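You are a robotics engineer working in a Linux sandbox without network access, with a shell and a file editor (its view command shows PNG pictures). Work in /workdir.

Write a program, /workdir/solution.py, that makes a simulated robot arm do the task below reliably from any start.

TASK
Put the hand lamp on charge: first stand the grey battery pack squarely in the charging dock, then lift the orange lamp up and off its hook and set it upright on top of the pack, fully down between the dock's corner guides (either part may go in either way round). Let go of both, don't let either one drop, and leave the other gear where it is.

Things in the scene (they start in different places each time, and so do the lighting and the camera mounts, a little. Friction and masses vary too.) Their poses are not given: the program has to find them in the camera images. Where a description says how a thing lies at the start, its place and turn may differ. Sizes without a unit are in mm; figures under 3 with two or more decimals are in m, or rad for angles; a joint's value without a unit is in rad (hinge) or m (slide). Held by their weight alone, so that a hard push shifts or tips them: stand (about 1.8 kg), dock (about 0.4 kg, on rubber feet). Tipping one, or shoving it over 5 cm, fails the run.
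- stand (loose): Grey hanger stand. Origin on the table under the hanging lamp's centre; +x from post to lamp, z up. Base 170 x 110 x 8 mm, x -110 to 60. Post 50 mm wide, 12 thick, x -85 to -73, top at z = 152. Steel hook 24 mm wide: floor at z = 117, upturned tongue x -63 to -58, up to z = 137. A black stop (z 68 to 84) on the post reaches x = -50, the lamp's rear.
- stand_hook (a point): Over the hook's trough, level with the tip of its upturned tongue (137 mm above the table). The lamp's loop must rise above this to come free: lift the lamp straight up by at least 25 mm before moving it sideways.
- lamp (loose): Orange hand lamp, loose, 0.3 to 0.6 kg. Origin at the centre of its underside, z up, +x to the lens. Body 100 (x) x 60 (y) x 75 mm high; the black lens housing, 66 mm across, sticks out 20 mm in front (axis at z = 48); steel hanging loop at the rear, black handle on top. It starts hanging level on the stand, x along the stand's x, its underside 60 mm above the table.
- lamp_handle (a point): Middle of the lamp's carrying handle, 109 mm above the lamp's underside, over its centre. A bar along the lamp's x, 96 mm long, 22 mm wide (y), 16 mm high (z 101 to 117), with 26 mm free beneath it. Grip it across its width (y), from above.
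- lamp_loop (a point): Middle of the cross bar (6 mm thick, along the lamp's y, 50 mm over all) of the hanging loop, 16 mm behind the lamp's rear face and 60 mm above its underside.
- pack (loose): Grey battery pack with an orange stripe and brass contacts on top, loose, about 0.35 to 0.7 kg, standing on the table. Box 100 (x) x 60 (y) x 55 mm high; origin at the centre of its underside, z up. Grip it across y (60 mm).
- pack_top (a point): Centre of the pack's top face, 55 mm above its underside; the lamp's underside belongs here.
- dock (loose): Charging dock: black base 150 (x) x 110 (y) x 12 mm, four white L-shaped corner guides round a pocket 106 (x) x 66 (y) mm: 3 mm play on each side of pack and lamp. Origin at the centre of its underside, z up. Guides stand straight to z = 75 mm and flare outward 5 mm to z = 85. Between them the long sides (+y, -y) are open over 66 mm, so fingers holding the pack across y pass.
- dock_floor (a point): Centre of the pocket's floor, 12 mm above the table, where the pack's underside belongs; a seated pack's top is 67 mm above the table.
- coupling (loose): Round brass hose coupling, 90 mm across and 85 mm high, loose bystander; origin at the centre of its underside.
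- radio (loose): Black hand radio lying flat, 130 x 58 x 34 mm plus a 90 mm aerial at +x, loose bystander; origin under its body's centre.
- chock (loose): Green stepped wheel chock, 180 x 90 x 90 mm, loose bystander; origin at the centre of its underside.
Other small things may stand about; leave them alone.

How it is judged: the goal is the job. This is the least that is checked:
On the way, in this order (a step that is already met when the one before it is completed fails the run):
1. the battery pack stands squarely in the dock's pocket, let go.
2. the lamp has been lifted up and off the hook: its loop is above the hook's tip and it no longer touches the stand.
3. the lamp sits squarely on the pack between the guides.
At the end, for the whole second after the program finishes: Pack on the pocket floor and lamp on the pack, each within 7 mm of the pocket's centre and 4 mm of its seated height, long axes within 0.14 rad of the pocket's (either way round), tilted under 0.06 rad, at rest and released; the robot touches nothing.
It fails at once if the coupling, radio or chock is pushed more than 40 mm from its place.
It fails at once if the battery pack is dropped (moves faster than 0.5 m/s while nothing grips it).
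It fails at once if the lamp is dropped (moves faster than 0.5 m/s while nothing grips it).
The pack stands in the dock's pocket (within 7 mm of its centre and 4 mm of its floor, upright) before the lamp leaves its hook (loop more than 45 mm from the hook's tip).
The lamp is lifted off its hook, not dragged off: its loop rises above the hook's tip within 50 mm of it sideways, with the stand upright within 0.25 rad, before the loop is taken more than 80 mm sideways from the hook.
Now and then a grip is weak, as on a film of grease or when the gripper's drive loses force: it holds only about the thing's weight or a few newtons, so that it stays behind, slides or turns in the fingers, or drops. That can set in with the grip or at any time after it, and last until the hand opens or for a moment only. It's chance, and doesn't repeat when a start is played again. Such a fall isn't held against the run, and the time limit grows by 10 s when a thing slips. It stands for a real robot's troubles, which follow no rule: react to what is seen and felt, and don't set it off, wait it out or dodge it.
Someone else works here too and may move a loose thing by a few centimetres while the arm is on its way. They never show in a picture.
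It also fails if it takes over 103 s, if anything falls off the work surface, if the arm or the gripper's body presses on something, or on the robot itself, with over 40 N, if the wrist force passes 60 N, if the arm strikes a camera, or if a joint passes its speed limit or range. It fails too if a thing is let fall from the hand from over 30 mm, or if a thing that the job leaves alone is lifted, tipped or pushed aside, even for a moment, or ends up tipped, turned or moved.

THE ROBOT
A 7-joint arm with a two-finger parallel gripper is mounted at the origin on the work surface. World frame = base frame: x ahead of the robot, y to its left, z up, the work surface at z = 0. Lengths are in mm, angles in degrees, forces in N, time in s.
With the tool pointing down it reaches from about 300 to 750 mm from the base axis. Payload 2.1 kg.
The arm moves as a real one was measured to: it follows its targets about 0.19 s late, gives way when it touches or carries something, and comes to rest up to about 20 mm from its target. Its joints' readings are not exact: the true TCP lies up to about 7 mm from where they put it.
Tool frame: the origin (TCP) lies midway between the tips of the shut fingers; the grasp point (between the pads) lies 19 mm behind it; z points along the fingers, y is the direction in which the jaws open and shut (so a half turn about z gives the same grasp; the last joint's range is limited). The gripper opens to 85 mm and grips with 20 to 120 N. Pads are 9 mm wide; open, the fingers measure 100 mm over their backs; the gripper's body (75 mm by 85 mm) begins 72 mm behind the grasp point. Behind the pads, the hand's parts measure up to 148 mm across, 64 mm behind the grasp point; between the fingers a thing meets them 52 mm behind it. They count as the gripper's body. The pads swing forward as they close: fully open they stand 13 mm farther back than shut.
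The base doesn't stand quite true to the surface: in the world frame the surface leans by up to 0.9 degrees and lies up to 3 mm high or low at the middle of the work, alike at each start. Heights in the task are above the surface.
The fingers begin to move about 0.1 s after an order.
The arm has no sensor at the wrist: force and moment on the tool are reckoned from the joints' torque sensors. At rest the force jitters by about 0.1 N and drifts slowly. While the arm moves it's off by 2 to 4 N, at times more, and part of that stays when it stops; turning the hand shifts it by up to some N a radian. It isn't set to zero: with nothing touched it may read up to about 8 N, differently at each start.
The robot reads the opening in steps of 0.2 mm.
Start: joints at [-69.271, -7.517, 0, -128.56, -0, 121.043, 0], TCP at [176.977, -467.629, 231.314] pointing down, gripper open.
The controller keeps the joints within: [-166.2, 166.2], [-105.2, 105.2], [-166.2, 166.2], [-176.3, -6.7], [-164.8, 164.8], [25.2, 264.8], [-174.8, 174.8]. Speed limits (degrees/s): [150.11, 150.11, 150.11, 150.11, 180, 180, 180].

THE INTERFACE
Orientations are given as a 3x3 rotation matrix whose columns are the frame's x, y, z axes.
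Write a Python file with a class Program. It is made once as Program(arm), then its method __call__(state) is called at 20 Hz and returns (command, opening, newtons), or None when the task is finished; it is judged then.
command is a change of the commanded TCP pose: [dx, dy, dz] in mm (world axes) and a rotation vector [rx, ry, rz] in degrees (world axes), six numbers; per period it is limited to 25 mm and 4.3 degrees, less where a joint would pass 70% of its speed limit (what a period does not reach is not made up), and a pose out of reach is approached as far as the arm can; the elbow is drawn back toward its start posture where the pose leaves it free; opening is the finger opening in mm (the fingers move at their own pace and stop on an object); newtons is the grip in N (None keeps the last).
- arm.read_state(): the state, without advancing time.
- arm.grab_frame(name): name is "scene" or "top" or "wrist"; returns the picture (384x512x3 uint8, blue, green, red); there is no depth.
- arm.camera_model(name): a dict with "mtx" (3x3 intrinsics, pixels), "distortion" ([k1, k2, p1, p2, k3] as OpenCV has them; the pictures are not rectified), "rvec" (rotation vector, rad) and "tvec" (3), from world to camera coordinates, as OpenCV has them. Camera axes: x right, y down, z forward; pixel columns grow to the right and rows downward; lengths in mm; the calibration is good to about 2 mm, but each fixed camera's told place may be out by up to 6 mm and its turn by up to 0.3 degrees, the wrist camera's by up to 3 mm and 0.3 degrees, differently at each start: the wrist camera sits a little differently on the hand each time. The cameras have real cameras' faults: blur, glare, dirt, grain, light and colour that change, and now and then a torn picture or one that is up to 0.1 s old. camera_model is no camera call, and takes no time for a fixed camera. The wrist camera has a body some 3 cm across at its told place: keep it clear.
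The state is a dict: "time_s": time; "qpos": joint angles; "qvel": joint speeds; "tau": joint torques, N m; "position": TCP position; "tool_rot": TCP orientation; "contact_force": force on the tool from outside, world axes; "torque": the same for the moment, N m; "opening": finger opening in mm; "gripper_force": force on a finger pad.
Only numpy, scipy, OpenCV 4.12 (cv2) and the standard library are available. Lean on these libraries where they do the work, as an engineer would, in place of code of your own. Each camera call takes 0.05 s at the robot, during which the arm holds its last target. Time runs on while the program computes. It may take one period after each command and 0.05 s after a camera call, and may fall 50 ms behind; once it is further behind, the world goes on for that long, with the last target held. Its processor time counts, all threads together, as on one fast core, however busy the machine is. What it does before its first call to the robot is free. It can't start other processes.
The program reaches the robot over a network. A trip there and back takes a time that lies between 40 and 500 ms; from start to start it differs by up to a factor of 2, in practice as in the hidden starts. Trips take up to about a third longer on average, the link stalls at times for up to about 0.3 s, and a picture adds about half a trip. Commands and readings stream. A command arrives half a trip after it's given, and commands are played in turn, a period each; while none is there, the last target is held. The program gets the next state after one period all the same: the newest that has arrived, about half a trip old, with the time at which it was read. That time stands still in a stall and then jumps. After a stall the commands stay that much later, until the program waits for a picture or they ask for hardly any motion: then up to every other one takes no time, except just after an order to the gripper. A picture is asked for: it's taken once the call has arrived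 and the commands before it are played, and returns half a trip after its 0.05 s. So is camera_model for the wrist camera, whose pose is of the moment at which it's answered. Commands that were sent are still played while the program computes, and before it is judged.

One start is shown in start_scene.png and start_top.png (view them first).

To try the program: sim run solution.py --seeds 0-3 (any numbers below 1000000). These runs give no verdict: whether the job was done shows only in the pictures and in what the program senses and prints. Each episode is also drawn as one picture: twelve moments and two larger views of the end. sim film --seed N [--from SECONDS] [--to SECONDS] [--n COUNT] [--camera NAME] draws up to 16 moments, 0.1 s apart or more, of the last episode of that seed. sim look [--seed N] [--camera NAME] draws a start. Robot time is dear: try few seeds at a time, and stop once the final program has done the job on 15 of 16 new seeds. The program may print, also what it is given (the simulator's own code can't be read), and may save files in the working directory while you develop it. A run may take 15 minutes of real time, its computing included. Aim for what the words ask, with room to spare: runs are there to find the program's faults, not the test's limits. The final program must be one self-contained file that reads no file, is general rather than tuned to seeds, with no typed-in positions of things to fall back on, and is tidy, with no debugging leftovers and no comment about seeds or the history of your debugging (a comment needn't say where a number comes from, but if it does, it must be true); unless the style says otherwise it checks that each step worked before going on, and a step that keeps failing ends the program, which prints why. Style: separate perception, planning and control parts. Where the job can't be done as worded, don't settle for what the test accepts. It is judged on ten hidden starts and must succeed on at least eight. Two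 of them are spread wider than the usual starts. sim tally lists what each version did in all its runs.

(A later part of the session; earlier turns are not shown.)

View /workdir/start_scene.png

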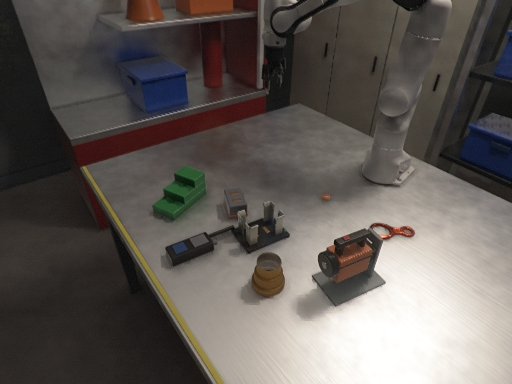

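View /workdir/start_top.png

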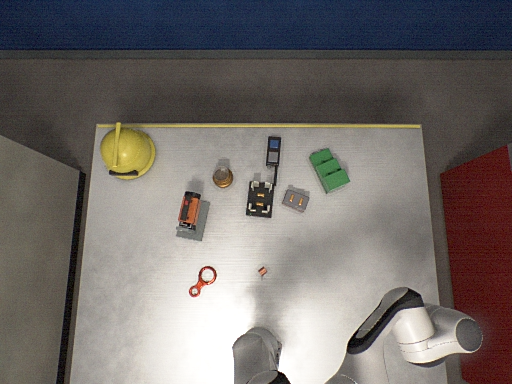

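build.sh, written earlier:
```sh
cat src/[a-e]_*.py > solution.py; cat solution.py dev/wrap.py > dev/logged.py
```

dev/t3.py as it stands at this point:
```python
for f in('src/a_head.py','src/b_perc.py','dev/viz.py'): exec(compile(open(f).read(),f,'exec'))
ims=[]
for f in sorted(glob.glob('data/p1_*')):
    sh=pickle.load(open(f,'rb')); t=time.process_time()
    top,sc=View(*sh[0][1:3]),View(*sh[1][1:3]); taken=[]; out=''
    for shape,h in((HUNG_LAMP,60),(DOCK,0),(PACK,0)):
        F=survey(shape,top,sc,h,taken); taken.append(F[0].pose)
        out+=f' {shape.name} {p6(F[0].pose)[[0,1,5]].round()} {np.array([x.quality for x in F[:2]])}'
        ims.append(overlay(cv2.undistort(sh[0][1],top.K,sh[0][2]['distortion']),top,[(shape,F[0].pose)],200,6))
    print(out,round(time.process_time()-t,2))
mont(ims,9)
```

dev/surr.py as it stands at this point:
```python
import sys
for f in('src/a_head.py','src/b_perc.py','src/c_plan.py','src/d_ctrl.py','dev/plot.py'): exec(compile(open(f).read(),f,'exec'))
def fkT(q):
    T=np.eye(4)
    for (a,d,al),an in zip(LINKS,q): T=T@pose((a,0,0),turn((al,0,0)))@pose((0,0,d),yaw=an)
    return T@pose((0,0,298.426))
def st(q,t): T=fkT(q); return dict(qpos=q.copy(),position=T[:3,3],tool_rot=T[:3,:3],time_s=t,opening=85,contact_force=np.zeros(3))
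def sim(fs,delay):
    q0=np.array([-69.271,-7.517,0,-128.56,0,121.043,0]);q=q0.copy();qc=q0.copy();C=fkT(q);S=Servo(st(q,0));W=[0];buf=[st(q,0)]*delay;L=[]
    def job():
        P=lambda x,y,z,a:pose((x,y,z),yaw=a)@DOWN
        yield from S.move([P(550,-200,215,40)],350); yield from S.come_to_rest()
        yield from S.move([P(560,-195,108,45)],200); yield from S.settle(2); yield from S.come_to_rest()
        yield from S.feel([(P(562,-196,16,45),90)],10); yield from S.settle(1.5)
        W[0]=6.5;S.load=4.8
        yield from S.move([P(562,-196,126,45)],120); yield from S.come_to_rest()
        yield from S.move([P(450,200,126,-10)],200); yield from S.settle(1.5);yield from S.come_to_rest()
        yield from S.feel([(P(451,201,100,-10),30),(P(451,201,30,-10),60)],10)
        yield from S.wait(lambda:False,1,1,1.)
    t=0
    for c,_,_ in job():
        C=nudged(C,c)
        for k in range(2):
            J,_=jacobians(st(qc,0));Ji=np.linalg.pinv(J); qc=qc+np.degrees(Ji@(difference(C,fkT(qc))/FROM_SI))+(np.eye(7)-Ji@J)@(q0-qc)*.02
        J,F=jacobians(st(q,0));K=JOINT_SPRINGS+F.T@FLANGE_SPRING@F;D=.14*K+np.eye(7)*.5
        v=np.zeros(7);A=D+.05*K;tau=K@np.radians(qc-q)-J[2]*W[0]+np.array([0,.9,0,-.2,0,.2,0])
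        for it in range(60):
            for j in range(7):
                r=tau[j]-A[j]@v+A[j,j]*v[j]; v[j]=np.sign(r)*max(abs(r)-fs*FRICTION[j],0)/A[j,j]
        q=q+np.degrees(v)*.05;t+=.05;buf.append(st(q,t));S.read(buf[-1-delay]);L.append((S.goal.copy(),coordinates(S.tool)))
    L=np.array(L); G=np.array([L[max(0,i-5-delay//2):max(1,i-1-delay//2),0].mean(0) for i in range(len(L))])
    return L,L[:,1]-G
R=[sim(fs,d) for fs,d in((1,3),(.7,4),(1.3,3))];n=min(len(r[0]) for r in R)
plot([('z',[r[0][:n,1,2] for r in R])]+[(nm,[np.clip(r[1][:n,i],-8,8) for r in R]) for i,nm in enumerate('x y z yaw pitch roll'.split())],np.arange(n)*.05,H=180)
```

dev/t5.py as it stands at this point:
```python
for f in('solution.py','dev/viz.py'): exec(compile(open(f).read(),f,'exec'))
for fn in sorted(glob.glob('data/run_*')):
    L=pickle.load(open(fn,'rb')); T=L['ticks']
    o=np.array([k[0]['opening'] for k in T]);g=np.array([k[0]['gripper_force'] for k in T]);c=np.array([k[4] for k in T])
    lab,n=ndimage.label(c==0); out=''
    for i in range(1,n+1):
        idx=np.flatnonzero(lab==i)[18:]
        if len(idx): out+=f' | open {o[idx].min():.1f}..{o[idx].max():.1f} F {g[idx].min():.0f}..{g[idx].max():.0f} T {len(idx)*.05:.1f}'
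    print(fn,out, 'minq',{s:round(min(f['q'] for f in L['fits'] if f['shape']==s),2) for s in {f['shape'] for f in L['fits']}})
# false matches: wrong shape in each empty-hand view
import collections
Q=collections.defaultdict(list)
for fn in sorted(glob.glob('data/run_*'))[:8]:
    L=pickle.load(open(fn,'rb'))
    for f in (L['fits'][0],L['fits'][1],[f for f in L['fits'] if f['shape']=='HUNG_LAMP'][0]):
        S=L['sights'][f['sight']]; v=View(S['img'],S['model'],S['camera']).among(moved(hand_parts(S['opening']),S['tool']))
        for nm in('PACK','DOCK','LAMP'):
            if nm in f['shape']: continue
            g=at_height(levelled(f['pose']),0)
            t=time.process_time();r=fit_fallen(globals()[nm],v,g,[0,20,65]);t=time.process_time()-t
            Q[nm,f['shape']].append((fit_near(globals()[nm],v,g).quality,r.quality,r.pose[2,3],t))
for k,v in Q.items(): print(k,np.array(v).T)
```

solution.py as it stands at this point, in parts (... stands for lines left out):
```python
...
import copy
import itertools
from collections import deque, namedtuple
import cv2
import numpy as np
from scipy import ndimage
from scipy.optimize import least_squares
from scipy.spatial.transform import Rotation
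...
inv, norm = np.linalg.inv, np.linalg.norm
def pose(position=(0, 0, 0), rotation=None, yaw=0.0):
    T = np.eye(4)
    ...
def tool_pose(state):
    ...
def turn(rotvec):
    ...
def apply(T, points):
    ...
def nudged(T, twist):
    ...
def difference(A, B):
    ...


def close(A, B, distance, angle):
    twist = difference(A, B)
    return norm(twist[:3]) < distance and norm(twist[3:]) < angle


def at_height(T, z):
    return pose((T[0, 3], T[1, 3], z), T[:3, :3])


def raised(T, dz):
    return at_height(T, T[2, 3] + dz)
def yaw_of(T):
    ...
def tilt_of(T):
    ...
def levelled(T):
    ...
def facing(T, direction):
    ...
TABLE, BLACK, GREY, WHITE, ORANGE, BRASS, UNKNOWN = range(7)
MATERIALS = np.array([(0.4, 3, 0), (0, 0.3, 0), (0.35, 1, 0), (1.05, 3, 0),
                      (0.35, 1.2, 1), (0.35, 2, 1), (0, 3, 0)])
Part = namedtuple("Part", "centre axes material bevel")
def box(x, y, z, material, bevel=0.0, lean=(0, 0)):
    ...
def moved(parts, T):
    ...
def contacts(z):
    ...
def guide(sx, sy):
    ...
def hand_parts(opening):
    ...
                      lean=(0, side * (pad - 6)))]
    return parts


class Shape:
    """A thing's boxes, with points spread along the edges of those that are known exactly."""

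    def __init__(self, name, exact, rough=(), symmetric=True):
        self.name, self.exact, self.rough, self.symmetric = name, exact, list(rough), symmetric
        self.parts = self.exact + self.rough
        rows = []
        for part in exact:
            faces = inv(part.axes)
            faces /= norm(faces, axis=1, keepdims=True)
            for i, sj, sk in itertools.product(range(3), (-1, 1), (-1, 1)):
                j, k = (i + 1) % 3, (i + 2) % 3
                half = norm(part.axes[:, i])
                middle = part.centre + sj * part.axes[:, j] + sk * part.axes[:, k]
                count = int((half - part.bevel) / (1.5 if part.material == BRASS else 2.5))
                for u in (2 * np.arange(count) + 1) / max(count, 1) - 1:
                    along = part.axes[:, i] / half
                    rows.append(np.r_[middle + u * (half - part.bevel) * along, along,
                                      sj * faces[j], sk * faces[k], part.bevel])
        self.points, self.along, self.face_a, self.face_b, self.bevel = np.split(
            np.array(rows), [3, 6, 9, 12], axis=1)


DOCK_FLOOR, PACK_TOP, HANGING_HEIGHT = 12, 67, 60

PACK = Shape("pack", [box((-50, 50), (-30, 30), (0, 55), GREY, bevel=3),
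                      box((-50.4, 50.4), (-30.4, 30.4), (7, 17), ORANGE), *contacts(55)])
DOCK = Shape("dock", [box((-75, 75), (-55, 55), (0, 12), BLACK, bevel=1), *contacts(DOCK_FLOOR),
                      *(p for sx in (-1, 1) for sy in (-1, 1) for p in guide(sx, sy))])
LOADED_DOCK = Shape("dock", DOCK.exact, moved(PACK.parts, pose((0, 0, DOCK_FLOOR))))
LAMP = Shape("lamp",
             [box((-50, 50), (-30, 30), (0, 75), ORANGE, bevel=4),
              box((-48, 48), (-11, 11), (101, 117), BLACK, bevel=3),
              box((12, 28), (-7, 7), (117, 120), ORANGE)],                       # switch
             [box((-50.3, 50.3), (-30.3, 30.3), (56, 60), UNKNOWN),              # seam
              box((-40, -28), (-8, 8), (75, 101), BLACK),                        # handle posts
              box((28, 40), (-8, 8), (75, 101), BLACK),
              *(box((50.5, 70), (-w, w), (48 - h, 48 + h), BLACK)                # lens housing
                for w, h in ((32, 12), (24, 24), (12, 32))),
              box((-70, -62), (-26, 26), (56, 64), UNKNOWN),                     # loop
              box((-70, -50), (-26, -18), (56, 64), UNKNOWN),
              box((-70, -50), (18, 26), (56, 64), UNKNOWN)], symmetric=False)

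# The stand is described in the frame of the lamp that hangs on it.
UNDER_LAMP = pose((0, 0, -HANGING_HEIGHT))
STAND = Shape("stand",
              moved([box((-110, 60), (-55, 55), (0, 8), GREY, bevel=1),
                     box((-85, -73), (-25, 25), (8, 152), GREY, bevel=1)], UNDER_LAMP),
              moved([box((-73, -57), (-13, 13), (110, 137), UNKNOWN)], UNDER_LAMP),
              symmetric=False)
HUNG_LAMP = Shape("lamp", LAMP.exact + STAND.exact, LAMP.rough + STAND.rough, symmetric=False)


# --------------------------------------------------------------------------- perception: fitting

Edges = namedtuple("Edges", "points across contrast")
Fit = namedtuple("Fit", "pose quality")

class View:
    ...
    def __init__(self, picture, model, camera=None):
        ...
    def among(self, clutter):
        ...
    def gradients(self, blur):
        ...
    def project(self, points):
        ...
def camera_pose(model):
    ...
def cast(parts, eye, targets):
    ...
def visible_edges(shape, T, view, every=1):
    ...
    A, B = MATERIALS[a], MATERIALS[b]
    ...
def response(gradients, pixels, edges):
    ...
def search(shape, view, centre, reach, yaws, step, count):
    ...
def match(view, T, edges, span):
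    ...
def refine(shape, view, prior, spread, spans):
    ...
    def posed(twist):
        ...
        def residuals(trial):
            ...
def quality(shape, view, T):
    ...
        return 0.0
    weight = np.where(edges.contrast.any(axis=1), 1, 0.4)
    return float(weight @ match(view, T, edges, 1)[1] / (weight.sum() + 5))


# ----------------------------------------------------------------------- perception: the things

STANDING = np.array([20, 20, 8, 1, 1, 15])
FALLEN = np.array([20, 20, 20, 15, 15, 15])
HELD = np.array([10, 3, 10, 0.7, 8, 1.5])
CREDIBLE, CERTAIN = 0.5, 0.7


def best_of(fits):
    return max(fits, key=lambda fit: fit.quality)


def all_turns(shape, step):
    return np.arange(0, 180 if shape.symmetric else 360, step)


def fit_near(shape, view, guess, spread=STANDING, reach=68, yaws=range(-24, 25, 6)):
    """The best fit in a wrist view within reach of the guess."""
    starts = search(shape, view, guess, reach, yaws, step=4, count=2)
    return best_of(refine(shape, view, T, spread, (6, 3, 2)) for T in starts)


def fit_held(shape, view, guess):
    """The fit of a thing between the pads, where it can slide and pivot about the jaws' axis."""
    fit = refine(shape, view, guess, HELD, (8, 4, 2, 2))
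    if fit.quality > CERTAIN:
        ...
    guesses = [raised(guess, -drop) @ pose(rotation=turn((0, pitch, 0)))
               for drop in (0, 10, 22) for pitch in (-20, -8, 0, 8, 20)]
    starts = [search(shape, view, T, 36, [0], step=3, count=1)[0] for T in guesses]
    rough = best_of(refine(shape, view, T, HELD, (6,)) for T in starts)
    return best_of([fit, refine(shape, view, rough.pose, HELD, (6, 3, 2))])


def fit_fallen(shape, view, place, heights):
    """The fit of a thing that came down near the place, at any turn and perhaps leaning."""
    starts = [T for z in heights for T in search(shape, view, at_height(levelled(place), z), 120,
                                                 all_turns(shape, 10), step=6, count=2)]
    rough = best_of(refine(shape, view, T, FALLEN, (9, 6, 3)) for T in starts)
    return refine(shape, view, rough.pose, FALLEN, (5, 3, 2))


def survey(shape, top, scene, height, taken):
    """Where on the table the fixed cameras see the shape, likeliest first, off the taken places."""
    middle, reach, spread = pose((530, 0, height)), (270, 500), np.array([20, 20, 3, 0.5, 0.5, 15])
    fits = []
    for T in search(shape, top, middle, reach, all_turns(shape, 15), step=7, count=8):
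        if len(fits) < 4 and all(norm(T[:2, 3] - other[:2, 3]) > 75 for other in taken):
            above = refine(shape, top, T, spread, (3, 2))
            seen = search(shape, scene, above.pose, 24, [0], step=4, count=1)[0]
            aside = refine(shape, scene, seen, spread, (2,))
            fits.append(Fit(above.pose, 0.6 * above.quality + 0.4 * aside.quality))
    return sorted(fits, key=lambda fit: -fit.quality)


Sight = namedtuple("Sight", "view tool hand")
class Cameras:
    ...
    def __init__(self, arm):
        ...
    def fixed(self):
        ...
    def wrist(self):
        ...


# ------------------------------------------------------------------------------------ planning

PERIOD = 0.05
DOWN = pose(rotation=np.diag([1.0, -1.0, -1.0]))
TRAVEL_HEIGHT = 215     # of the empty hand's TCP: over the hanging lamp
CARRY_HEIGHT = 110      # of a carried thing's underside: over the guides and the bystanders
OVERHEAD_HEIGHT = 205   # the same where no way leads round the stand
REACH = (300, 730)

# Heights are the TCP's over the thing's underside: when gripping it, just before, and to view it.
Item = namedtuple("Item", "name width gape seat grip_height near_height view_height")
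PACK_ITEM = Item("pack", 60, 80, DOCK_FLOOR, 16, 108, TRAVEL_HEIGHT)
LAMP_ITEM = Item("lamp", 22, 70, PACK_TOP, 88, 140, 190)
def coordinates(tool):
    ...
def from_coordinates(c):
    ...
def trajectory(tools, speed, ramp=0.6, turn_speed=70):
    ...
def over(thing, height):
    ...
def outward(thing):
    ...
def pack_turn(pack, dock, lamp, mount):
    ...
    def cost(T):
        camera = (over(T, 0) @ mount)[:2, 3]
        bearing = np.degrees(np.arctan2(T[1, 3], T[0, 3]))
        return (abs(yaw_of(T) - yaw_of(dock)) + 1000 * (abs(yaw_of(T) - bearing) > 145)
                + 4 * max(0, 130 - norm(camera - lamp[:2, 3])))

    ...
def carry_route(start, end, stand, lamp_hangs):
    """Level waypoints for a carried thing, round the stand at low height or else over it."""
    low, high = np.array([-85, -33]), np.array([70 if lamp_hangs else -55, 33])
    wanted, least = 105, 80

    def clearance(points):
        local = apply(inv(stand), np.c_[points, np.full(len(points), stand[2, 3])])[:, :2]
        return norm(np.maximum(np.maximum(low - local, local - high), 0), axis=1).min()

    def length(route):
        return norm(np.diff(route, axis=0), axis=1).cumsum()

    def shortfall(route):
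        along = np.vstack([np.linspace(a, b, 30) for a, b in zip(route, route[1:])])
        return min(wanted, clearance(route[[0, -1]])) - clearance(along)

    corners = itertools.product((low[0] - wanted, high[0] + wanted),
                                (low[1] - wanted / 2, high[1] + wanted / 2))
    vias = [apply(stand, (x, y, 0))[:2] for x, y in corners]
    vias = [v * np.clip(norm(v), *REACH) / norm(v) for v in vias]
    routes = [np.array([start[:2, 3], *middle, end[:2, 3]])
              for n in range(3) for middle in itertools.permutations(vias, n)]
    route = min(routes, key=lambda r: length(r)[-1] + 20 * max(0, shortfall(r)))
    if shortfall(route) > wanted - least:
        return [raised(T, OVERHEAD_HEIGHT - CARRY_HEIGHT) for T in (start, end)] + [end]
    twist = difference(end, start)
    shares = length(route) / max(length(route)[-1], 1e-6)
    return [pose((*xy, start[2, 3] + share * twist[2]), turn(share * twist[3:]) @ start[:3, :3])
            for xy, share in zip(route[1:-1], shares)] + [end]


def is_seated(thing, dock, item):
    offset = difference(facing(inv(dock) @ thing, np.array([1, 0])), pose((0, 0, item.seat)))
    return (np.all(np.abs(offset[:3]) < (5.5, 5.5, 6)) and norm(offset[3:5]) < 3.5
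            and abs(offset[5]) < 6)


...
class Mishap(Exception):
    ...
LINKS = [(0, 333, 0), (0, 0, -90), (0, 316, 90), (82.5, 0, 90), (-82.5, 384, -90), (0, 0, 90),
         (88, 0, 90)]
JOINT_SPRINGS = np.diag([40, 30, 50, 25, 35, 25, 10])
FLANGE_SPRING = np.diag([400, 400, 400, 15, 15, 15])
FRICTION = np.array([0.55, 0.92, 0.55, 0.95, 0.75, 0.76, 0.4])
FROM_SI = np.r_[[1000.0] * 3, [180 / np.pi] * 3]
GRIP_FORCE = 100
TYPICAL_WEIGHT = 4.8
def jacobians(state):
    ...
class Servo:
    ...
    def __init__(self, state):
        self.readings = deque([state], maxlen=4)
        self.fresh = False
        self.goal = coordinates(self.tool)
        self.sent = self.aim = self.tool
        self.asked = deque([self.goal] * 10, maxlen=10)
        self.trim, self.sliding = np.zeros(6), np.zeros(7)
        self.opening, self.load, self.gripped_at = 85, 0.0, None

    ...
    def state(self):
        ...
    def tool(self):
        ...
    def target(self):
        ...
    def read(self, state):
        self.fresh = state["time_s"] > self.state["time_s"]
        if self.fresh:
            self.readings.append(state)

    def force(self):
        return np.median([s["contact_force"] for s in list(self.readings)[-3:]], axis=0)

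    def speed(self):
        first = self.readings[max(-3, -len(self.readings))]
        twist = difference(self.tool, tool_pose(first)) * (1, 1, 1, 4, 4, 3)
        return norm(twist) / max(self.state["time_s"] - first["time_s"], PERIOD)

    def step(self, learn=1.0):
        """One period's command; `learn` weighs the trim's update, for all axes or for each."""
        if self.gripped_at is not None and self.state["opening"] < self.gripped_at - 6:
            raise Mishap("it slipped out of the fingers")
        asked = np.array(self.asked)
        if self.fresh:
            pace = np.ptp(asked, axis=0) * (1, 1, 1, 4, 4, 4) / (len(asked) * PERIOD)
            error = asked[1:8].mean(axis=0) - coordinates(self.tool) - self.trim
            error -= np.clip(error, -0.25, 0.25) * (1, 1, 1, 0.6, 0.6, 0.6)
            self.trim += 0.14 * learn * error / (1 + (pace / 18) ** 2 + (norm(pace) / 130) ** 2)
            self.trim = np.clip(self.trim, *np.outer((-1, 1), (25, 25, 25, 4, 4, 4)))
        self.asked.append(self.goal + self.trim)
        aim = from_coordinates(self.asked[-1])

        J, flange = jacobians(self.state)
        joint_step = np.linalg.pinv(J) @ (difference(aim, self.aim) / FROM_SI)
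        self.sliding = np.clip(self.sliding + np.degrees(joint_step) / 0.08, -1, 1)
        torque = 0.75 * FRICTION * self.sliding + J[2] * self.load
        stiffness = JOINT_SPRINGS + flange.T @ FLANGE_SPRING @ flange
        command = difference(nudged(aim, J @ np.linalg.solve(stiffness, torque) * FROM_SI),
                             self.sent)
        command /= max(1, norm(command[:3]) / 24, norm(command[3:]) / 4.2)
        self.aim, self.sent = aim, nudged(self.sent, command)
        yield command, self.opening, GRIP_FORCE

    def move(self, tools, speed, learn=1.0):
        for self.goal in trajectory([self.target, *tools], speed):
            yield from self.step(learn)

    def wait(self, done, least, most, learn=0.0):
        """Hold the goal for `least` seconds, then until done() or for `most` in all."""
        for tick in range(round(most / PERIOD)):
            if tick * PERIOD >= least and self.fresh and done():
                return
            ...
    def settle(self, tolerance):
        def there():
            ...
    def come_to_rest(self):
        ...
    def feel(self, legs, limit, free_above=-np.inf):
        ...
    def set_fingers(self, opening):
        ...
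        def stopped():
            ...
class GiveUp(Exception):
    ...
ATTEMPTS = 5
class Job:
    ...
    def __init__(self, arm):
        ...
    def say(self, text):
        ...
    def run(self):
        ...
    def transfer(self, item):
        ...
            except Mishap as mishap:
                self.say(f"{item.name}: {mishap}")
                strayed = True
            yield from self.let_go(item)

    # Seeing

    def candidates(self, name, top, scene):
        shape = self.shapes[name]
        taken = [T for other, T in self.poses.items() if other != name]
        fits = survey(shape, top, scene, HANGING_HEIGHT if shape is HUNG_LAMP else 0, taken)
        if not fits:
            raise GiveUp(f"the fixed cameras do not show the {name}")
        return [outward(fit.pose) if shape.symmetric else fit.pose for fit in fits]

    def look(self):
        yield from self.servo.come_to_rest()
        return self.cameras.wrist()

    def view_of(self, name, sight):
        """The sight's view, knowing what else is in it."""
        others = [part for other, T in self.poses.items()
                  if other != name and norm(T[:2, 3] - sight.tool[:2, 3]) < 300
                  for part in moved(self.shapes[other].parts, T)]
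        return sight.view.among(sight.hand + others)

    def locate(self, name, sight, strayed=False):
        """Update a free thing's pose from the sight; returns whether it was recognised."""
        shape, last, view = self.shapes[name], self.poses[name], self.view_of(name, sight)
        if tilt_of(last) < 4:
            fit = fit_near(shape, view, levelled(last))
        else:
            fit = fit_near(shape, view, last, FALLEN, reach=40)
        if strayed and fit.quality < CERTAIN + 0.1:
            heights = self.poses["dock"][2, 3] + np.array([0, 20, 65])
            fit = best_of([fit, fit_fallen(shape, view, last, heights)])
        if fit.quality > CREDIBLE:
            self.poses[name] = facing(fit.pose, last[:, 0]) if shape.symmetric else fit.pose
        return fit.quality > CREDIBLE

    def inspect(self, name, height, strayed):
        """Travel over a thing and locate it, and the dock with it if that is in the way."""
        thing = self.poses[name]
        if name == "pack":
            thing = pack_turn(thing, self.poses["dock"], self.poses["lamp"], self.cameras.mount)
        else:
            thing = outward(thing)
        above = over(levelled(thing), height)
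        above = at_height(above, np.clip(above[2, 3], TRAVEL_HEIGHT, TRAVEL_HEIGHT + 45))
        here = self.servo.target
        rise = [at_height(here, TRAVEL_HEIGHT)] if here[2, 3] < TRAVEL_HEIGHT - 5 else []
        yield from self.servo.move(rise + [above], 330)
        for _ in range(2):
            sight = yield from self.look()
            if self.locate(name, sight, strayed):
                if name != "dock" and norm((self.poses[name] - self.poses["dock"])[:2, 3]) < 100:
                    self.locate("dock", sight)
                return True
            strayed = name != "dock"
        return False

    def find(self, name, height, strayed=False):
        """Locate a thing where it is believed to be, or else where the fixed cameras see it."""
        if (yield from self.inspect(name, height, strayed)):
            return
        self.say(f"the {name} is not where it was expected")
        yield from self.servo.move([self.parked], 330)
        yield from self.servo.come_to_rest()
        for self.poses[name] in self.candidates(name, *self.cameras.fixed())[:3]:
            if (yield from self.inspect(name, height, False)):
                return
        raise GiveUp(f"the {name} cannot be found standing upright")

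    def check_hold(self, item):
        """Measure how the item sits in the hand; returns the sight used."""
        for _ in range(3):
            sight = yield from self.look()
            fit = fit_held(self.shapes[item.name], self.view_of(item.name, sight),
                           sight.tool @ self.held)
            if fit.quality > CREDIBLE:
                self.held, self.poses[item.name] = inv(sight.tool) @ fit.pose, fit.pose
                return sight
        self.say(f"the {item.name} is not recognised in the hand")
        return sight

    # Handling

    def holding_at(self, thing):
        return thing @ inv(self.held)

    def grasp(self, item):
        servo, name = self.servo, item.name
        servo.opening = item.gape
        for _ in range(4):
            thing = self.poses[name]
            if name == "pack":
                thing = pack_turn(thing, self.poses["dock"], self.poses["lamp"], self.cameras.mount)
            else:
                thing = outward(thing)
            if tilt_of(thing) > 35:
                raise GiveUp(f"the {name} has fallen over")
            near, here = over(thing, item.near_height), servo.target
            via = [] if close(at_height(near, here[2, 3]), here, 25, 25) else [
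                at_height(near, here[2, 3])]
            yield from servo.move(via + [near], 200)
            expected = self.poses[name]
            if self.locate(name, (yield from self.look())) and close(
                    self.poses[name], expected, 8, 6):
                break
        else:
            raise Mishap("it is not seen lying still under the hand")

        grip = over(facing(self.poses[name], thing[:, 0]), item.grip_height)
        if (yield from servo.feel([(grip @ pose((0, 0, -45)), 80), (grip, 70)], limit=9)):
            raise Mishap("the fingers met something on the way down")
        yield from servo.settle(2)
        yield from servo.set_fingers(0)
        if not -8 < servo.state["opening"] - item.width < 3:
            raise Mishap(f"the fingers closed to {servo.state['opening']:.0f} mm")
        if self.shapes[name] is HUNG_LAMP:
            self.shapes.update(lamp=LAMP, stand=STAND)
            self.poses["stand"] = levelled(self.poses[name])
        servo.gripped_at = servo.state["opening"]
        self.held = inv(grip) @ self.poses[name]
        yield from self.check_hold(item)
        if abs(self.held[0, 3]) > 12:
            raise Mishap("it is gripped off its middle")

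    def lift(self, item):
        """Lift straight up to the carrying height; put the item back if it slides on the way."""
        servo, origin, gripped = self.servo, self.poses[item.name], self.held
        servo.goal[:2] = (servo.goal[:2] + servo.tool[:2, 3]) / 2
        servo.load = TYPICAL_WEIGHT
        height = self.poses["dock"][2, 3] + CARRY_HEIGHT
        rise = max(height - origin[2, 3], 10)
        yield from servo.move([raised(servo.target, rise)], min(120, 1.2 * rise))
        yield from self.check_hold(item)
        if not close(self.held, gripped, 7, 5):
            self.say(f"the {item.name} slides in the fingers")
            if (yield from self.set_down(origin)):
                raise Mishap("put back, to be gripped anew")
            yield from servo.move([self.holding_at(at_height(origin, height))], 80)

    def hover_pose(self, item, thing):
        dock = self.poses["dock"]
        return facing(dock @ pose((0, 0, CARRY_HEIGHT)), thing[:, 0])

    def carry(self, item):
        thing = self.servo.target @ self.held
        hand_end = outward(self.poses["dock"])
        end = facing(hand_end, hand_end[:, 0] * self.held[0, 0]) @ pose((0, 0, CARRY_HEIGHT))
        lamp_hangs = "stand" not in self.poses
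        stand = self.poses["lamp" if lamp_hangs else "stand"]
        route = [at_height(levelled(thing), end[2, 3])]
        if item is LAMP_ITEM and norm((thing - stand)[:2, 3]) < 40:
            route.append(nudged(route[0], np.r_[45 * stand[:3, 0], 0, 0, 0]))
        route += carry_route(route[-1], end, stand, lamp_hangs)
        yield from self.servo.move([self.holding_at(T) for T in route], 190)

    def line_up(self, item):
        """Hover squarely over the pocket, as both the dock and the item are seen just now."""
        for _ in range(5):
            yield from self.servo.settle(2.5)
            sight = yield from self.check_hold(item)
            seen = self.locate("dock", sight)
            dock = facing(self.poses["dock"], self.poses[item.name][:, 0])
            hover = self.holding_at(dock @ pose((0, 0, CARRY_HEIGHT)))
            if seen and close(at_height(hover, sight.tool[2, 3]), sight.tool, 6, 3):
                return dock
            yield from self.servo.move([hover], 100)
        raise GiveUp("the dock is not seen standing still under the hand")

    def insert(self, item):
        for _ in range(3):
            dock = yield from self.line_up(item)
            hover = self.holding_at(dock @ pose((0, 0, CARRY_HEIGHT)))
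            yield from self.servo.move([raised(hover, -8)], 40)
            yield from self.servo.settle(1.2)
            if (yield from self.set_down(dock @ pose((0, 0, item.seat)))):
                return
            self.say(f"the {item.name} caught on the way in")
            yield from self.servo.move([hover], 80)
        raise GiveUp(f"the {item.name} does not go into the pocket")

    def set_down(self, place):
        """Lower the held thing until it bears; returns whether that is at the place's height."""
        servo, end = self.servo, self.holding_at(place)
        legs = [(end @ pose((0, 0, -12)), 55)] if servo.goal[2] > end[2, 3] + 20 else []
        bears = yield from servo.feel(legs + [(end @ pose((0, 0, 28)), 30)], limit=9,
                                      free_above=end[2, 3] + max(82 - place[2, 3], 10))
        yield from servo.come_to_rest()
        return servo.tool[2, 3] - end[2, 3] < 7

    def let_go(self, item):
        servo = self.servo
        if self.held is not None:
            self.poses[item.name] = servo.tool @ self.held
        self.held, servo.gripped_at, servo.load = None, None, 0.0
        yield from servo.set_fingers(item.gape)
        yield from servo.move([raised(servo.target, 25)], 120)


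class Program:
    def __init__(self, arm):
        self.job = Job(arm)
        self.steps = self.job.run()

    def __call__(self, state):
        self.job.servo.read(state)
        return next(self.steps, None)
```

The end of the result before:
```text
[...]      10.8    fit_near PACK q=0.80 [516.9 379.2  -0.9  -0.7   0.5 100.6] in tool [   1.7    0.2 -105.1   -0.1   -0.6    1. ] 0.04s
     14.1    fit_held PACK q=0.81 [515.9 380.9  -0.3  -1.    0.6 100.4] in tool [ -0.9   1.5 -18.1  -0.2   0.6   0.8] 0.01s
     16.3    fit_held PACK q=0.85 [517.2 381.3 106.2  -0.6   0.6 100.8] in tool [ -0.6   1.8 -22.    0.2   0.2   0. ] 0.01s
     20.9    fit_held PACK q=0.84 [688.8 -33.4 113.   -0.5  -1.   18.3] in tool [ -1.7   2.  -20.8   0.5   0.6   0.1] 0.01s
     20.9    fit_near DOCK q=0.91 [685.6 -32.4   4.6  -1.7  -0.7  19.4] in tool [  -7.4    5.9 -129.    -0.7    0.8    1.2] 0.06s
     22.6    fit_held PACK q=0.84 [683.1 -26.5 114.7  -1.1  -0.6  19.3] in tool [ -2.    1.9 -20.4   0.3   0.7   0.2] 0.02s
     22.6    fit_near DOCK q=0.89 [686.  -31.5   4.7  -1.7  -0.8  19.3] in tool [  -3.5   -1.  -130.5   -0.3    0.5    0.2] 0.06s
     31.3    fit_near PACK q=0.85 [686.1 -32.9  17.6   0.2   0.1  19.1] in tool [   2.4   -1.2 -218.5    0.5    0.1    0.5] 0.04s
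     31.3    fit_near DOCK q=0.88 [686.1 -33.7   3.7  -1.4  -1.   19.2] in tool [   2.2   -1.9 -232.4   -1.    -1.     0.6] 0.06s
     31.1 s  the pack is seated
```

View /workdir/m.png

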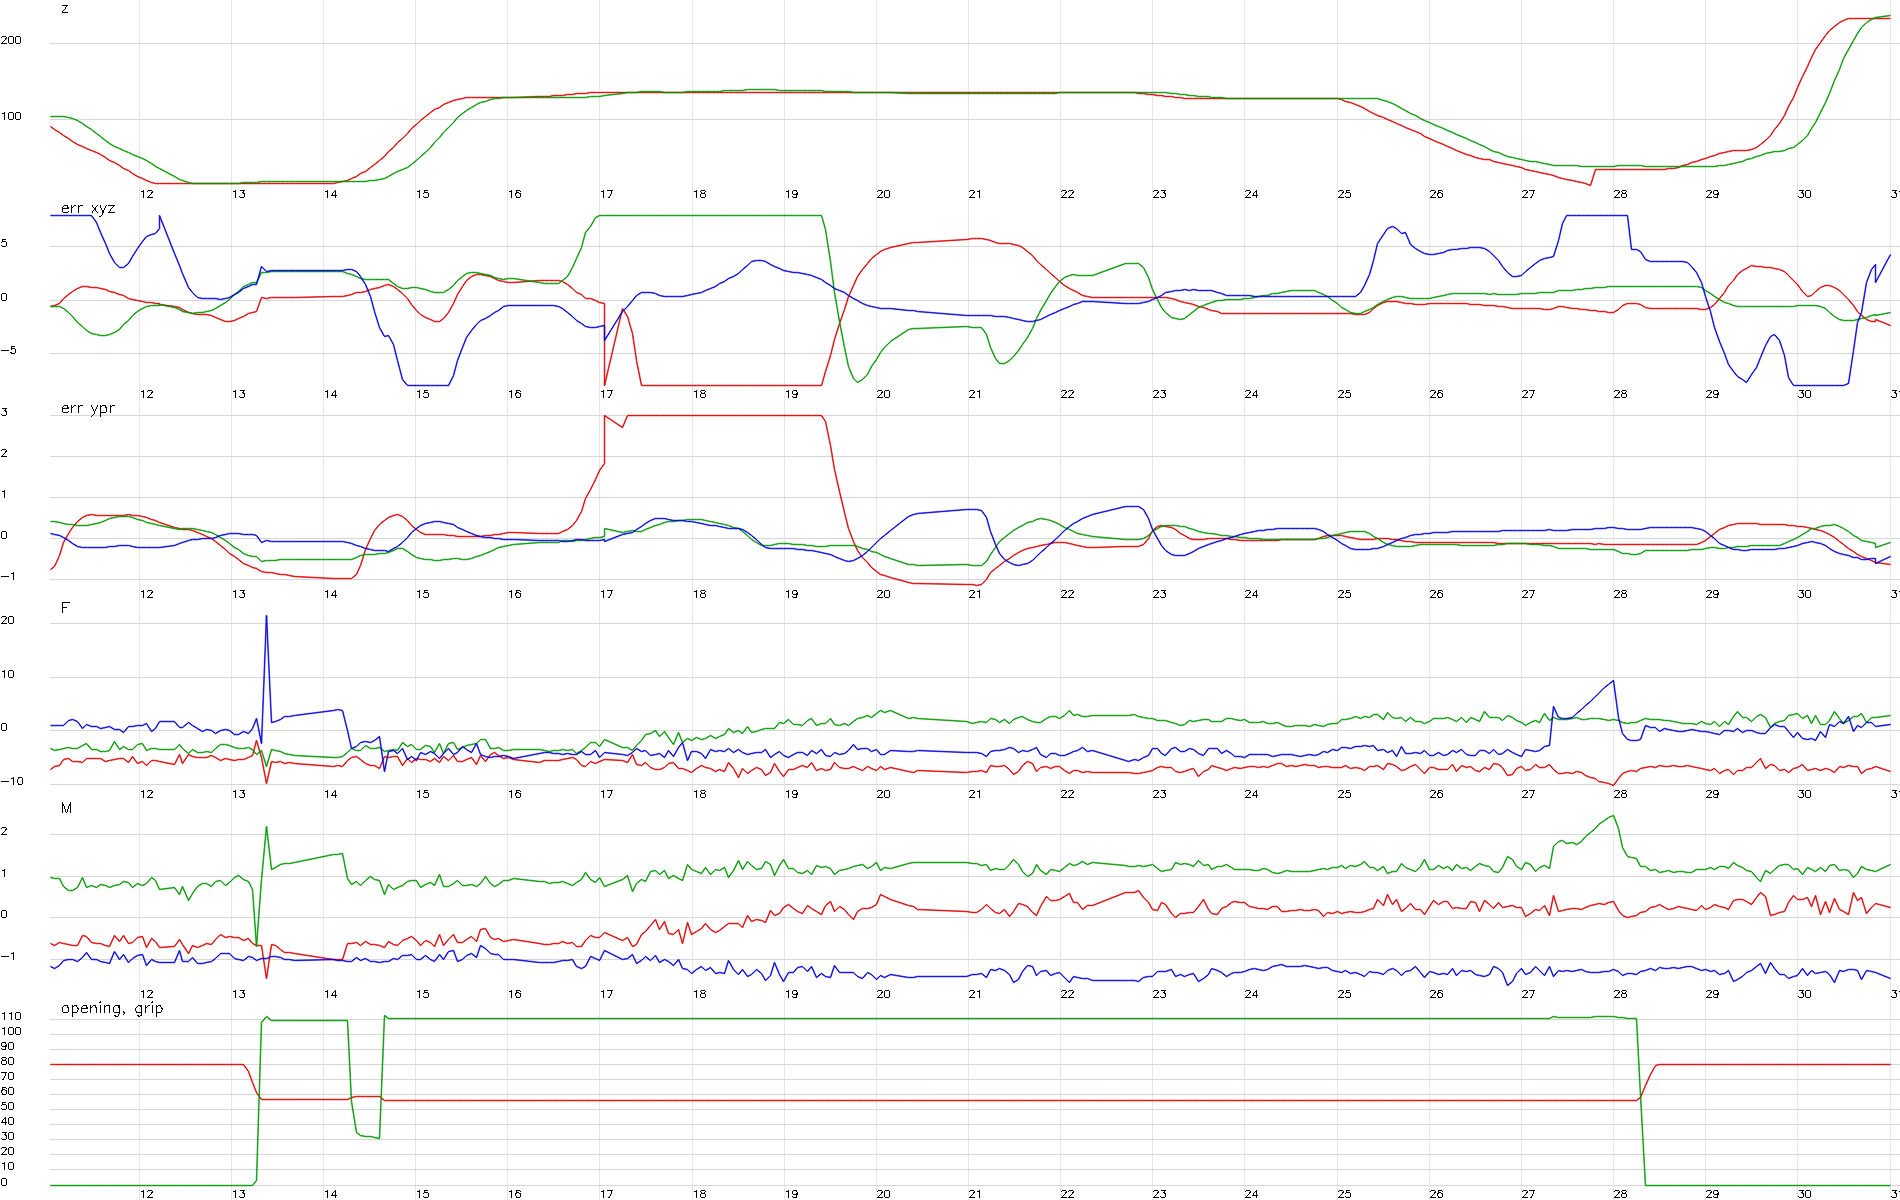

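```bash
cd /workdir; python3 - <<'E'
def edit(fn,*pairs):
    s=open(fn).read()
    for a,b in pairs:
        assert s.count(a)==1,(fn,a,s.count(a)); s=s.replace(a,b)
    open(fn,'w').write(s)
edit('src/b_perc.py',
("box((12, 28), (-7, 7), (117, 120), ORANGE)],                       # switch","box((12.5, 28), (-7, 7), (119, 120), ORANGE)],                     # switch"),
('''HUNG_LAMP = Shape("lamp", LAMP.exact + STAND.exact, LAMP.rough + STAND.rough, symmetric=False)
''','''HUNG_LAMP = Shape(LAMP.exact, LAMP.rough + STAND.parts, symmetric=False)
LAMP_AND_STAND = Shape(LAMP.exact + STAND.exact, LAMP.rough + STAND.rough, symmetric=False)
'''),
("def __init__(self, name, exact, rough=(), symmetric=True):\n        self.name, self.exact, self.rough, self.symmetric = name, exact, list(rough), symmetric",
 "def __init__(self, exact, rough=(), symmetric=True):\n        self.exact, self.rough, self.symmetric = exact, list(rough), symmetric"),
('''PACK = Shape("pack", [box((-50, 50), (-30, 30), (0, 55), GREY, bevel=3),
                      box(''','''PACK = Shape([box((-50, 50), (-30, 30), (0, 55), GREY, bevel=3),
              box('''),
('''DOCK = Shape("dock", [box((-75, 75), (-55, 55), (0, 12), BLACK, bevel=1), *contacts(DOCK_FLOOR),
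                      *(p''','''DOCK = Shape([box((-75, 75), (-55, 55), (0, 12), BLACK, bevel=1), *contacts(DOCK_FLOOR),
              *(p'''),
('Shape("dock", DOCK.exact','Shape(DOCK.exact'),
('Shape("lamp",\n             [box','Shape([box'),
('Shape("stand",\n              moved','Shape(moved'),
('''STANDING = np.array([20, 20, 8, 1, 1, 15])
''','''# How far a pose may be from its guess (x, y, z, then turns about them), and fit qualities.
STANDING = np.array([20, 20, 8, 1, 1, 15])
SHIFTED = np.array([20, 20, 1.5, 0.2, 0.2, 15])
'''),
('''def best_of(fits):
    return max(fits, key=lambda fit: fit.quality)
''','''def best_of(fits, floor=-np.inf):
    """The best of the fits; one that lies below the floor counts for nothing."""
    fits = [Fit(fit.pose, fit.quality * (fit.pose[2, 3] > floor)) for fit in fits]
    return max(fits, key=lambda fit: fit.quality)
'''),
('''def fit_near(shape, view, guess, spread=STANDING, reach=68, yaws=range(-24, 25, 6)):
    """The best fit in a wrist view within reach of the guess."""
    starts = search(shape, view, guess, reach, yaws, step=4, count=2)
    return best_of(refine(shape, view, T, spread, (6, 3, 2)) for T in starts)
''','''def fit_near(shape, view, guess, spread, floor):
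    """The best fit in a wrist view within a few centimetres of the guess."""
    starts = search(shape, view, guess, 68, range(-30, 31, 6), step=4, count=3)
    return best_of((refine(shape, view, T, spread, (6, 3, 2)) for T in starts), floor)
'''),
('''def fit_fallen(shape, view, place, heights):
    """The fit of a thing that came down near the place, at any turn and perhaps leaning."""
    starts = [T for z in heights for T in search(shape, view, at_height(levelled(place), z), 120,
                                                 all_turns(shape, 10), step=6, count=2)]
    rough = best_of(refine(shape, view, T, FALLEN, (9, 6, 3)) for T in starts)
    return refine(shape, view, rough.pose, FALLEN, (5, 3, 2))
''','''def fit_fallen(shape, view, place, floor):
    """The fit of a thing that came down near the place, at any turn, perhaps on something."""
    starts = [T for height in (10, 40, 75)
              for T in search(shape, view, at_height(levelled(place), floor + height), 120,
                              all_turns(shape, 10), step=6, count=2)]
    rough = [refine(shape, view, T, FALLEN, (10, 7, 4)) for T in starts]
    return best_of((refine(shape, view, fit.pose, FALLEN, (5, 3, 2)) for fit in rough), floor)
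'''))

edit('src/c_plan.py',
("CARRY_HEIGHT = 110      # of a carried thing's underside: over the guides and the bystanders\nOVERHEAD_HEIGHT = 205   # the same where no way leads round the stand",
 "CARRY_HEIGHT = 120      # of a carried thing's underside: over the guides and the bystanders\nOVERHEAD_HEIGHT = 215   # the same where no way leads round the stand\nENTRY_HEIGHT = 100      # the same for the last lining up over the guides\nGUIDE_HEIGHT = 85\nSTEP_OFF = 45           # how far the lifted lamp is taken forward, away from the hook"),
("1000 * (abs(yaw_of(T) - bearing) > 145)\n","1000 * (max(abs(yaw_of(T) - bearing), abs(yaw_of(T)) - 15) > 145)\n"),
('''        return (abs(yaw_of(T) - yaw_of(dock)) + ''','''        return (abs(yaw_of(T) - yaw_of(outward(dock)))
                + '''),
('''"""Level waypoints for a carried thing, round the stand at low height or else over it."""''','''"""Tool poses from start to end that take a load round the stand, or else over it."""'''),
('''    twist = difference(end, start)
    shares = length(route) / max(length(route)[-1], 1e-6)
    return [pose((*xy, start[2, 3] + share * twist[2]), turn(share * twist[3:]) @ start[:3, :3])
            for xy, share in zip(route[1:-1], shares)] + [end]
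''','''    shares = length(route) / max(length(route)[-1], 1e-6)
    blends = coordinates(start) + np.outer(shares, coordinates(end) - coordinates(start))
    return [from_coordinates(np.r_[xy, blend[2:]]) for xy, blend in zip(route[1:], blends)]
'''),
("(5.5, 5.5, 6))","(5.5, 5.5, 7))"))

edit('src/d_ctrl.py',
('''        self.opening, self.load, self.gripped_at = 85, 0.0, None
''','''        self.opening, self.load = 85, 0.0
        self.grip, self.stirred = None, False
'''),
('''            self.readings.append(state)

''','''            self.readings.append(state)
        if self.grip is not None:
            self.stirred |= (abs(state["opening"] - self.grip["opening"]) > 0.9
                             or state["gripper_force"] < 0.7 * self.grip["gripper_force"])

    def note_grip(self):
        """Take the grip as it is now for the norm; any change from it sets `stirred`."""
        self.grip, self.stirred = self.state, False

    def grip_is_firm(self):
        return self.state["gripper_force"] > 0.6 * GRIP_FORCE

'''),
('''        if self.gripped_at is not None and self.state["opening"] < self.gripped_at - 6:''','''        if self.grip is not None and self.state["opening"] < self.grip["opening"] - 8:'''),
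('''    def move(self, tools, speed, learn=1.0):
        for self.goal in trajectory([self.target, *tools], speed):
            yield from self.step(learn)
''','''    def move(self, tools, speed):
        """Go through the tool poses; stop short if a held thing stirs in the fingers."""
        for goal in trajectory([self.target, *tools], speed):
            if self.stirred:
                return
            self.goal = goal
            yield from self.step()
'''))

s=open('src/e_job.py').read()
a=s.index('    def candidates(');b=s.index('    def look(')
s=s[:a]+'''    def candidates(self, name, top, scene):
        shape, height = self.shapes[name], 0
        if shape is HUNG_LAMP:
            shape, height = LAMP_AND_STAND, HANGING_HEIGHT
        taken = [T for other, T in self.poses.items() if other not in (name, "stand")]
        fits = survey(shape, top, scene, height, taken)
        if not fits:
            raise GiveUp(f"the fixed cameras do not show the {name}")
        return [fit.pose for fit in fits]

'''+s[b:]
a=s.index('    def locate(');b=s.index('    def find(')
s=s[:a]+'''    def locate(self, name, sight, strayed=False):
        """Update a free thing's pose from the sight; returns whether it was recognised."""
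        shape, last, view = self.shapes[name], self.poses[name], self.view_of(name, sight)
        dock = self.poses["dock"]
        floor = dock[2, 3] - (20 if name == "dock" else 10 + 0.025 * apart(last, dock))
        if self.held is not None:
            fit = fit_near(shape, view, last, SHIFTED, floor)
        elif tilt_of(last) < 4:
            fit = fit_near(shape, view, levelled(last), STANDING, floor)
        else:
            fit = fit_near(shape, view, last, FALLEN, floor)
        if strayed and fit.quality < CERTAIN + 0.1:
            fit = best_of([fit, fit_fallen(shape, view, last, floor)])
        if fit.quality > CREDIBLE:
            self.poses[name] = facing(fit.pose, last[:, 0]) if shape.symmetric else fit.pose
        return fit.quality > CREDIBLE

    def approach_side(self, name):
        """The thing's pose, that way round in which the hand is to stand over it."""
        if name == "pack":
            return pack_turn(*(self.poses[n] for n in ("pack", "dock", "lamp")), self.cameras.mount)
        return outward(self.poses[name])

    def inspect(self, name, height, strayed):
        """Travel over a thing and locate it, and first the dock if that is close by."""
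        above, here = over(levelled(self.approach_side(name)), height), self.servo.target
        above = at_height(above, np.clip(above[2, 3], TRAVEL_HEIGHT, TRAVEL_HEIGHT + 45))
        rise = [at_height(here, TRAVEL_HEIGHT)] if here[2, 3] < TRAVEL_HEIGHT - 5 else []
        yield from self.servo.move(rise + [above], 330)
        for _ in range(2):
            sight = yield from self.look()
            if self.locate(name, sight, strayed):
                if name != "dock" and apart(self.poses[name], self.poses["dock"]) < 100:
                    self.locate("dock", sight)
                return True
            strayed = name != "dock"
        return False

'''.replace("and first the dock if that is close by","and the dock too if that is close by")+s[b:]
a=s.index('    def check_hold(');b=s.index('class Program')
s=s[:a]+'''    def check_hold(self, item):
        """Measure how the item sits in the hand; returns the sight used."""
        for _ in range(3):
            yield from self.servo.come_to_rest()
            self.servo.note_grip()
            sight = self.cameras.wrist()
            fit = fit_held(self.shapes[item.name], self.view_of(item.name, sight),
                           sight.tool @ self.held)
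            if fit.quality > CREDIBLE:
                self.held, self.poses[item.name] = inv(sight.tool) @ fit.pose, fit.pose
                return sight
        self.say(f"the {item.name} is felt but not recognised in the hand")
        return sight

    # Handling

    def holding_at(self, thing):
        """The tool pose that puts the held thing at the given pose."""
        return thing @ inv(self.held)

    def pocket(self, height):
        """The held thing's pose at a height in or over the pocket, with the hand facing outward."""
        dock = outward(self.poses["dock"])
        return dock @ pose((0, 0, height), yaw=0 if self.held[0, 0] > 0 else 180)

    def reach_over(self, item):
        """Bring the open fingers over the item until a look shows it still there."""
        for _ in range(4):
            expected, side = self.poses[item.name], self.approach_side(item.name)
            if tilt_of(side) > 35:
                raise GiveUp(f"the {item.name} has fallen over")
            near, here = over(side, item.near_height), self.servo.target
            via = at_height(near, here[2, 3])
            yield from self.servo.move([near] if close(via, here, 25, 25) else [via, near], 200)
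            seen = self.locate(item.name, (yield from self.look()))
            if seen and close(self.poses[item.name], expected, 8, 6):
                return over(facing(self.poses[item.name], side[:, 0]), item.grip_height)
        raise Mishap("it is not seen lying still under the hand")

    def grasp(self, item):
        servo, name = self.servo, item.name
        servo.opening = item.gape
        grip = yield from self.reach_over(item)
        if (yield from servo.feel([(grip @ pose((0, 0, -45)), 80), (grip, 70)], limit=9)):
            raise Mishap("the fingers met something on the way down")
        yield from servo.settle(2)
        yield from servo.set_fingers(0)
        if not -8 < servo.state["opening"] - item.width < 3:
            raise Mishap(f"the fingers closed to {servo.state['opening']:.0f} mm")
        if self.shapes[name] is HUNG_LAMP:
            self.shapes.update(lamp=LAMP, stand=STAND)
            self.poses["stand"] = levelled(self.poses[name])
        self.held = inv(grip) @ self.poses[name]
        yield from self.check_hold(item)
        if abs(self.held[0, 3]) > 12:
            raise Mishap("it is gripped off its middle")
        if not servo.grip_is_firm():
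            raise Mishap("the grip is weak")

    def lift(self, item):
        """Lift straight up to the carrying height; an item that slides is put back if it can be."""
        servo, origin, gripped = self.servo, self.poses[item.name], self.held
        hooked = item is LAMP_ITEM and close(origin, self.poses["stand"], 15, 15)
        height = max(self.poses["dock"][2, 3] + CARRY_HEIGHT, origin[2, 3] + 10)
        servo.goal[:2] = (servo.goal[:2] + servo.tool[:2, 3]) / 2
        servo.load = TYPICAL_WEIGHT
        for _ in range(4):
            rise = height - (servo.target @ self.held)[2, 3]
            yield from servo.move([raised(servo.target, rise)], 70 if hooked else 120)
            yield from self.check_hold(item)
            risen = self.poses[item.name][2, 3] - origin[2, 3]
            if not (servo.grip_is_firm() and close(self.held, gripped, 8, 6)):
                self.say(f"the {item.name} slides in the fingers")
                out_of_trough = hooked and risen > 16
                if not out_of_trough and (yield from self.set_down(item, origin)):
                    raise Mishap("put back, to be gripped anew")
            if (servo.tool @ self.held)[2, 3] > height - 10:
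                return
        raise GiveUp(f"the {item.name} does not come up")

    def carry(self, item):
        """Take the item over the dock, stopping to measure the hold anew whenever it stirs."""
        lamp_hangs = "stand" not in self.poses
        stand = self.poses["lamp" if lamp_hangs else "stand"]
        for _ in range(5):
            thing, end = self.servo.target @ self.held, self.pocket(CARRY_HEIGHT)
            lead = [at_height(levelled(thing), end[2, 3])]
            if item is LAMP_ITEM and apart(thing, stand) < STEP_OFF - 5:
                clear = apply(stand, (STEP_OFF, 0, 0))
                lead.append(pose((*clear[:2], end[2, 3]), yaw=yaw_of(thing)))
            lead = [self.holding_at(T) for T in lead]
            route = carry_route(lead[-1], self.holding_at(end), stand, lamp_hangs)
            yield from self.servo.move(lead + route, 190)
            if not self.servo.stirred:
                return
            self.say(f"the {item.name} stirs in the fingers")
            yield from self.check_hold(item)
            restored = at_height(levelled(self.servo.target @ self.held), end[2, 3])
            yield from self.servo.move([self.holding_at(restored)], 100)
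        raise GiveUp(f"the {item.name} keeps moving in the fingers")

    def line_up(self, item):
        """Come to rest just over the guides, going by one picture of both the item and the dock."""
        servo = self.servo
        for _ in range(6):
            yield from servo.settle(2.5)
            sight = yield from self.check_hold(item)
            seen = self.locate("dock", sight)
            hover = self.holding_at(self.pocket(CARRY_HEIGHT))
            if not seen:
                yield from servo.move([hover @ pose((45, -20, 0))], 100)
            elif not close(at_height(hover, sight.tool[2, 3]), sight.tool, 9, 4):
                yield from servo.move([hover], 100)
            else:
                yield from servo.move([self.holding_at(self.pocket(ENTRY_HEIGHT))], 60)
                yield from servo.settle(1.2)
                if not servo.stirred:
                    return
        raise GiveUp(f"the {item.name} cannot be lined up with the dock")

    def insert(self, item):
        for _ in range(3):
            yield from self.line_up(item)
            if (yield from self.set_down(item, self.pocket(item.seat))):
                return
            self.say(f"the {item.name} caught on the way in")
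            rise = self.pocket(CARRY_HEIGHT)[2, 3] - self.poses[item.name][2, 3]
            yield from self.servo.move([raised(self.servo.target, rise)], 80)
        raise GiveUp(f"the {item.name} does not go into the pocket")

    def set_down(self, item, place):
        """Lower the held item until it bears; returns whether that is at the place's height."""
        servo, end = self.servo, self.holding_at(place)
        brisk = [(end @ pose((0, 0, -12)), 55)] if servo.goal[2] > end[2, 3] + 20 else []
        guided = self.poses["dock"][2, 3] + GUIDE_HEIGHT - place[2, 3]
        yield from servo.feel(brisk + [(end @ pose((0, 0, 28)), 30)], limit=9,
                              free_above=end[2, 3] + guided - 3)
        yield from servo.come_to_rest()
        if servo.tool[2, 3] - end[2, 3] < 7:
            return True
        yield from self.check_hold(item)
        return self.poses[item.name][2, 3] - place[2, 3] < 7

    def let_go(self, item):
        servo = self.servo
        if self.held is not None:
            self.poses[item.name] = servo.tool @ self.held
        self.held, servo.grip, servo.stirred, servo.load = None, None, False, 0.0
        yield from servo.set_fingers(item.gape)
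        yield from servo.move([servo.target @ pose((0, 0, -30))], 120)


'''+s[b:]
open('src/e_job.py','w').write(s)
edit('src/a_head.py',('def at_height(','''def apart(A, B):
    """The distance between two poses, seen from above."""
    return norm(A[:2, 3] - B[:2, 3])


def at_height('''))
edit('src/b_perc.py',("all(norm(T[:2, 3] - other[:2, 3]) > 75","all(apart(T, other) > 75"))
edit('src/e_job.py',("norm(T[:2, 3] - sight.tool[:2, 3]) < 300","apart(T, sight.tool) < 300"))
E
sh build.sh; cat > dev/t6.py <<'E'
for f in('solution.py','dev/viz.py'): exec(compile(open(f).read(),f,'exec'))
for fn in sorted(glob.glob('data/run_*')):
    L=pickle.load(open(fn,'rb')); out=fn[9:14]; last=None
    for f in L['fits']:
        S=L['sights'][f['sight']]; v=View(S['img'],S['model'],S['camera']).among([Part(*p) for p in f['clutter']]); sh=globals()[f['shape']]
        if f['shape']=='HUNG_LAMP':
            r=fit_near(sh,v,f['guess'],STANDING,-20); out+=f" H{r.quality:.2f}{difference(r.pose,f['pose'])[:3].round(1)}"
        if 'DOCK' in f['shape']:
            if S['opening']<65:
                r=fit_near(sh,v,last,SHIFTED,-20); out+=f" D{r.quality:.2f}{difference(facing(r.pose,last[:,0]),last)[[0,1,2,5]].round(1)}"
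            else: last=f['pose']
        if f['fn']=='fit_held' and f['shape']=='LAMP':
            r=fit_held(sh,v,f['guess']); out+=f' L{r.quality:.2f}'
    print(out)
E
OMP_NUM_THREADS=1 python3 dev/t6.py
```

```text
000.p D0.88[-1.6  0.9  0.4  0.2] H0.88[ 1.3  0.6 -0.8] H0.88[ 0.2  0.3 -0.8] L0.74 L0.80 L0.80 D0.94[-0.4  0.4 -0.2  0.1] L0.84 D0.94[-0.4  0.9  0.   0. ]
001.p D0.90[0.9 2.4 1.3 0.1] H0.79[ 2.4 -3.3 -3.1] H0.88[ 2.3 -2.3 -2.6] L0.75 L0.75 L0.78 D0.93[-0.   0.7  0.7  0.2]
26383 D0.86[-1.7  0.8  0.6  0.3] H0.91[ 0.1  0.1 -0. ] H0.82[0.4 0.3 0. ] L0.78 L0.75 L0.80 D0.92[ 0.1 -0.  -0.5 -0. ]
3359. D0.85[-1.   1.7  0.9  0.1] H0.90[ 0.7  0.3 -0.9] H0.90[ 0.6  0.5 -0.5] L0.72 L0.76 L0.81 D0.93[-0.3  0.5  0.2 -0.1]
36573 D0.72[-2.3  0.9  0.   0. ] H0.90[ 0.8 -2.9 -4.2] H0.87[ 1.4  0.4 -1. ] L0.80 L0.75 L0.70 D0.66[-0.3  0.1  1.  -0. ] L0.81 D0.70[-0.2 -0.2  0.6 -0.1] L0.85 D0.88[-0.1  0.6 -0.   0.1]
49336 D0.90[-0.7  1.   0.9  0.1] D0.87[-0.4  1.9  1.   0. ] H0.90[ 1.4  0.1 -2.1] H0.88[ 1.3  0.1 -1. ] L0.75 L0.81 L0.78 D0.91[ 0.4  0.5 -0.4  0.1] L0.70 D0.93[ 0.3  0.7 -0.2  0.1]
54740 D0.86[-0.9  1.3  0.   0.3] H0.89[ 3.4  0.7 -4.7] H0.66[ 1.  -0.5 -0.9] L0.77 L0.78 L0.75 D0.93[ 0.5 -0.   0.4 -0. ]
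57861 D0.81[-1.6  0.7  0.5  0.3] H0.83[ 0.7 -0.3 -0.9] H0.90[ 2.9 -0.2 -0.6] L0.79 L0.79 L0.68 D0.82[-0.2  0.6 -0.8  0.1]
61048 D0.87[-1.5  1.2 -1.4  0.4] H0.88[ 2.6 -0.   0.3] H0.77[ 0.3  0.6 -0.1] L0.72 L0.75 L0.74 D0.86[1.3 0.5 0.2 0.1]
61777 D0.84[-1.3  1.2  0.4  0.3] H0.90[ 1.7 -0.7 -3.3] H0.87[ 0.8  0.1 -0.7] L0.77 L0.78 L0.75 D0.93[0.1 0.5 0.3 0.2]
```

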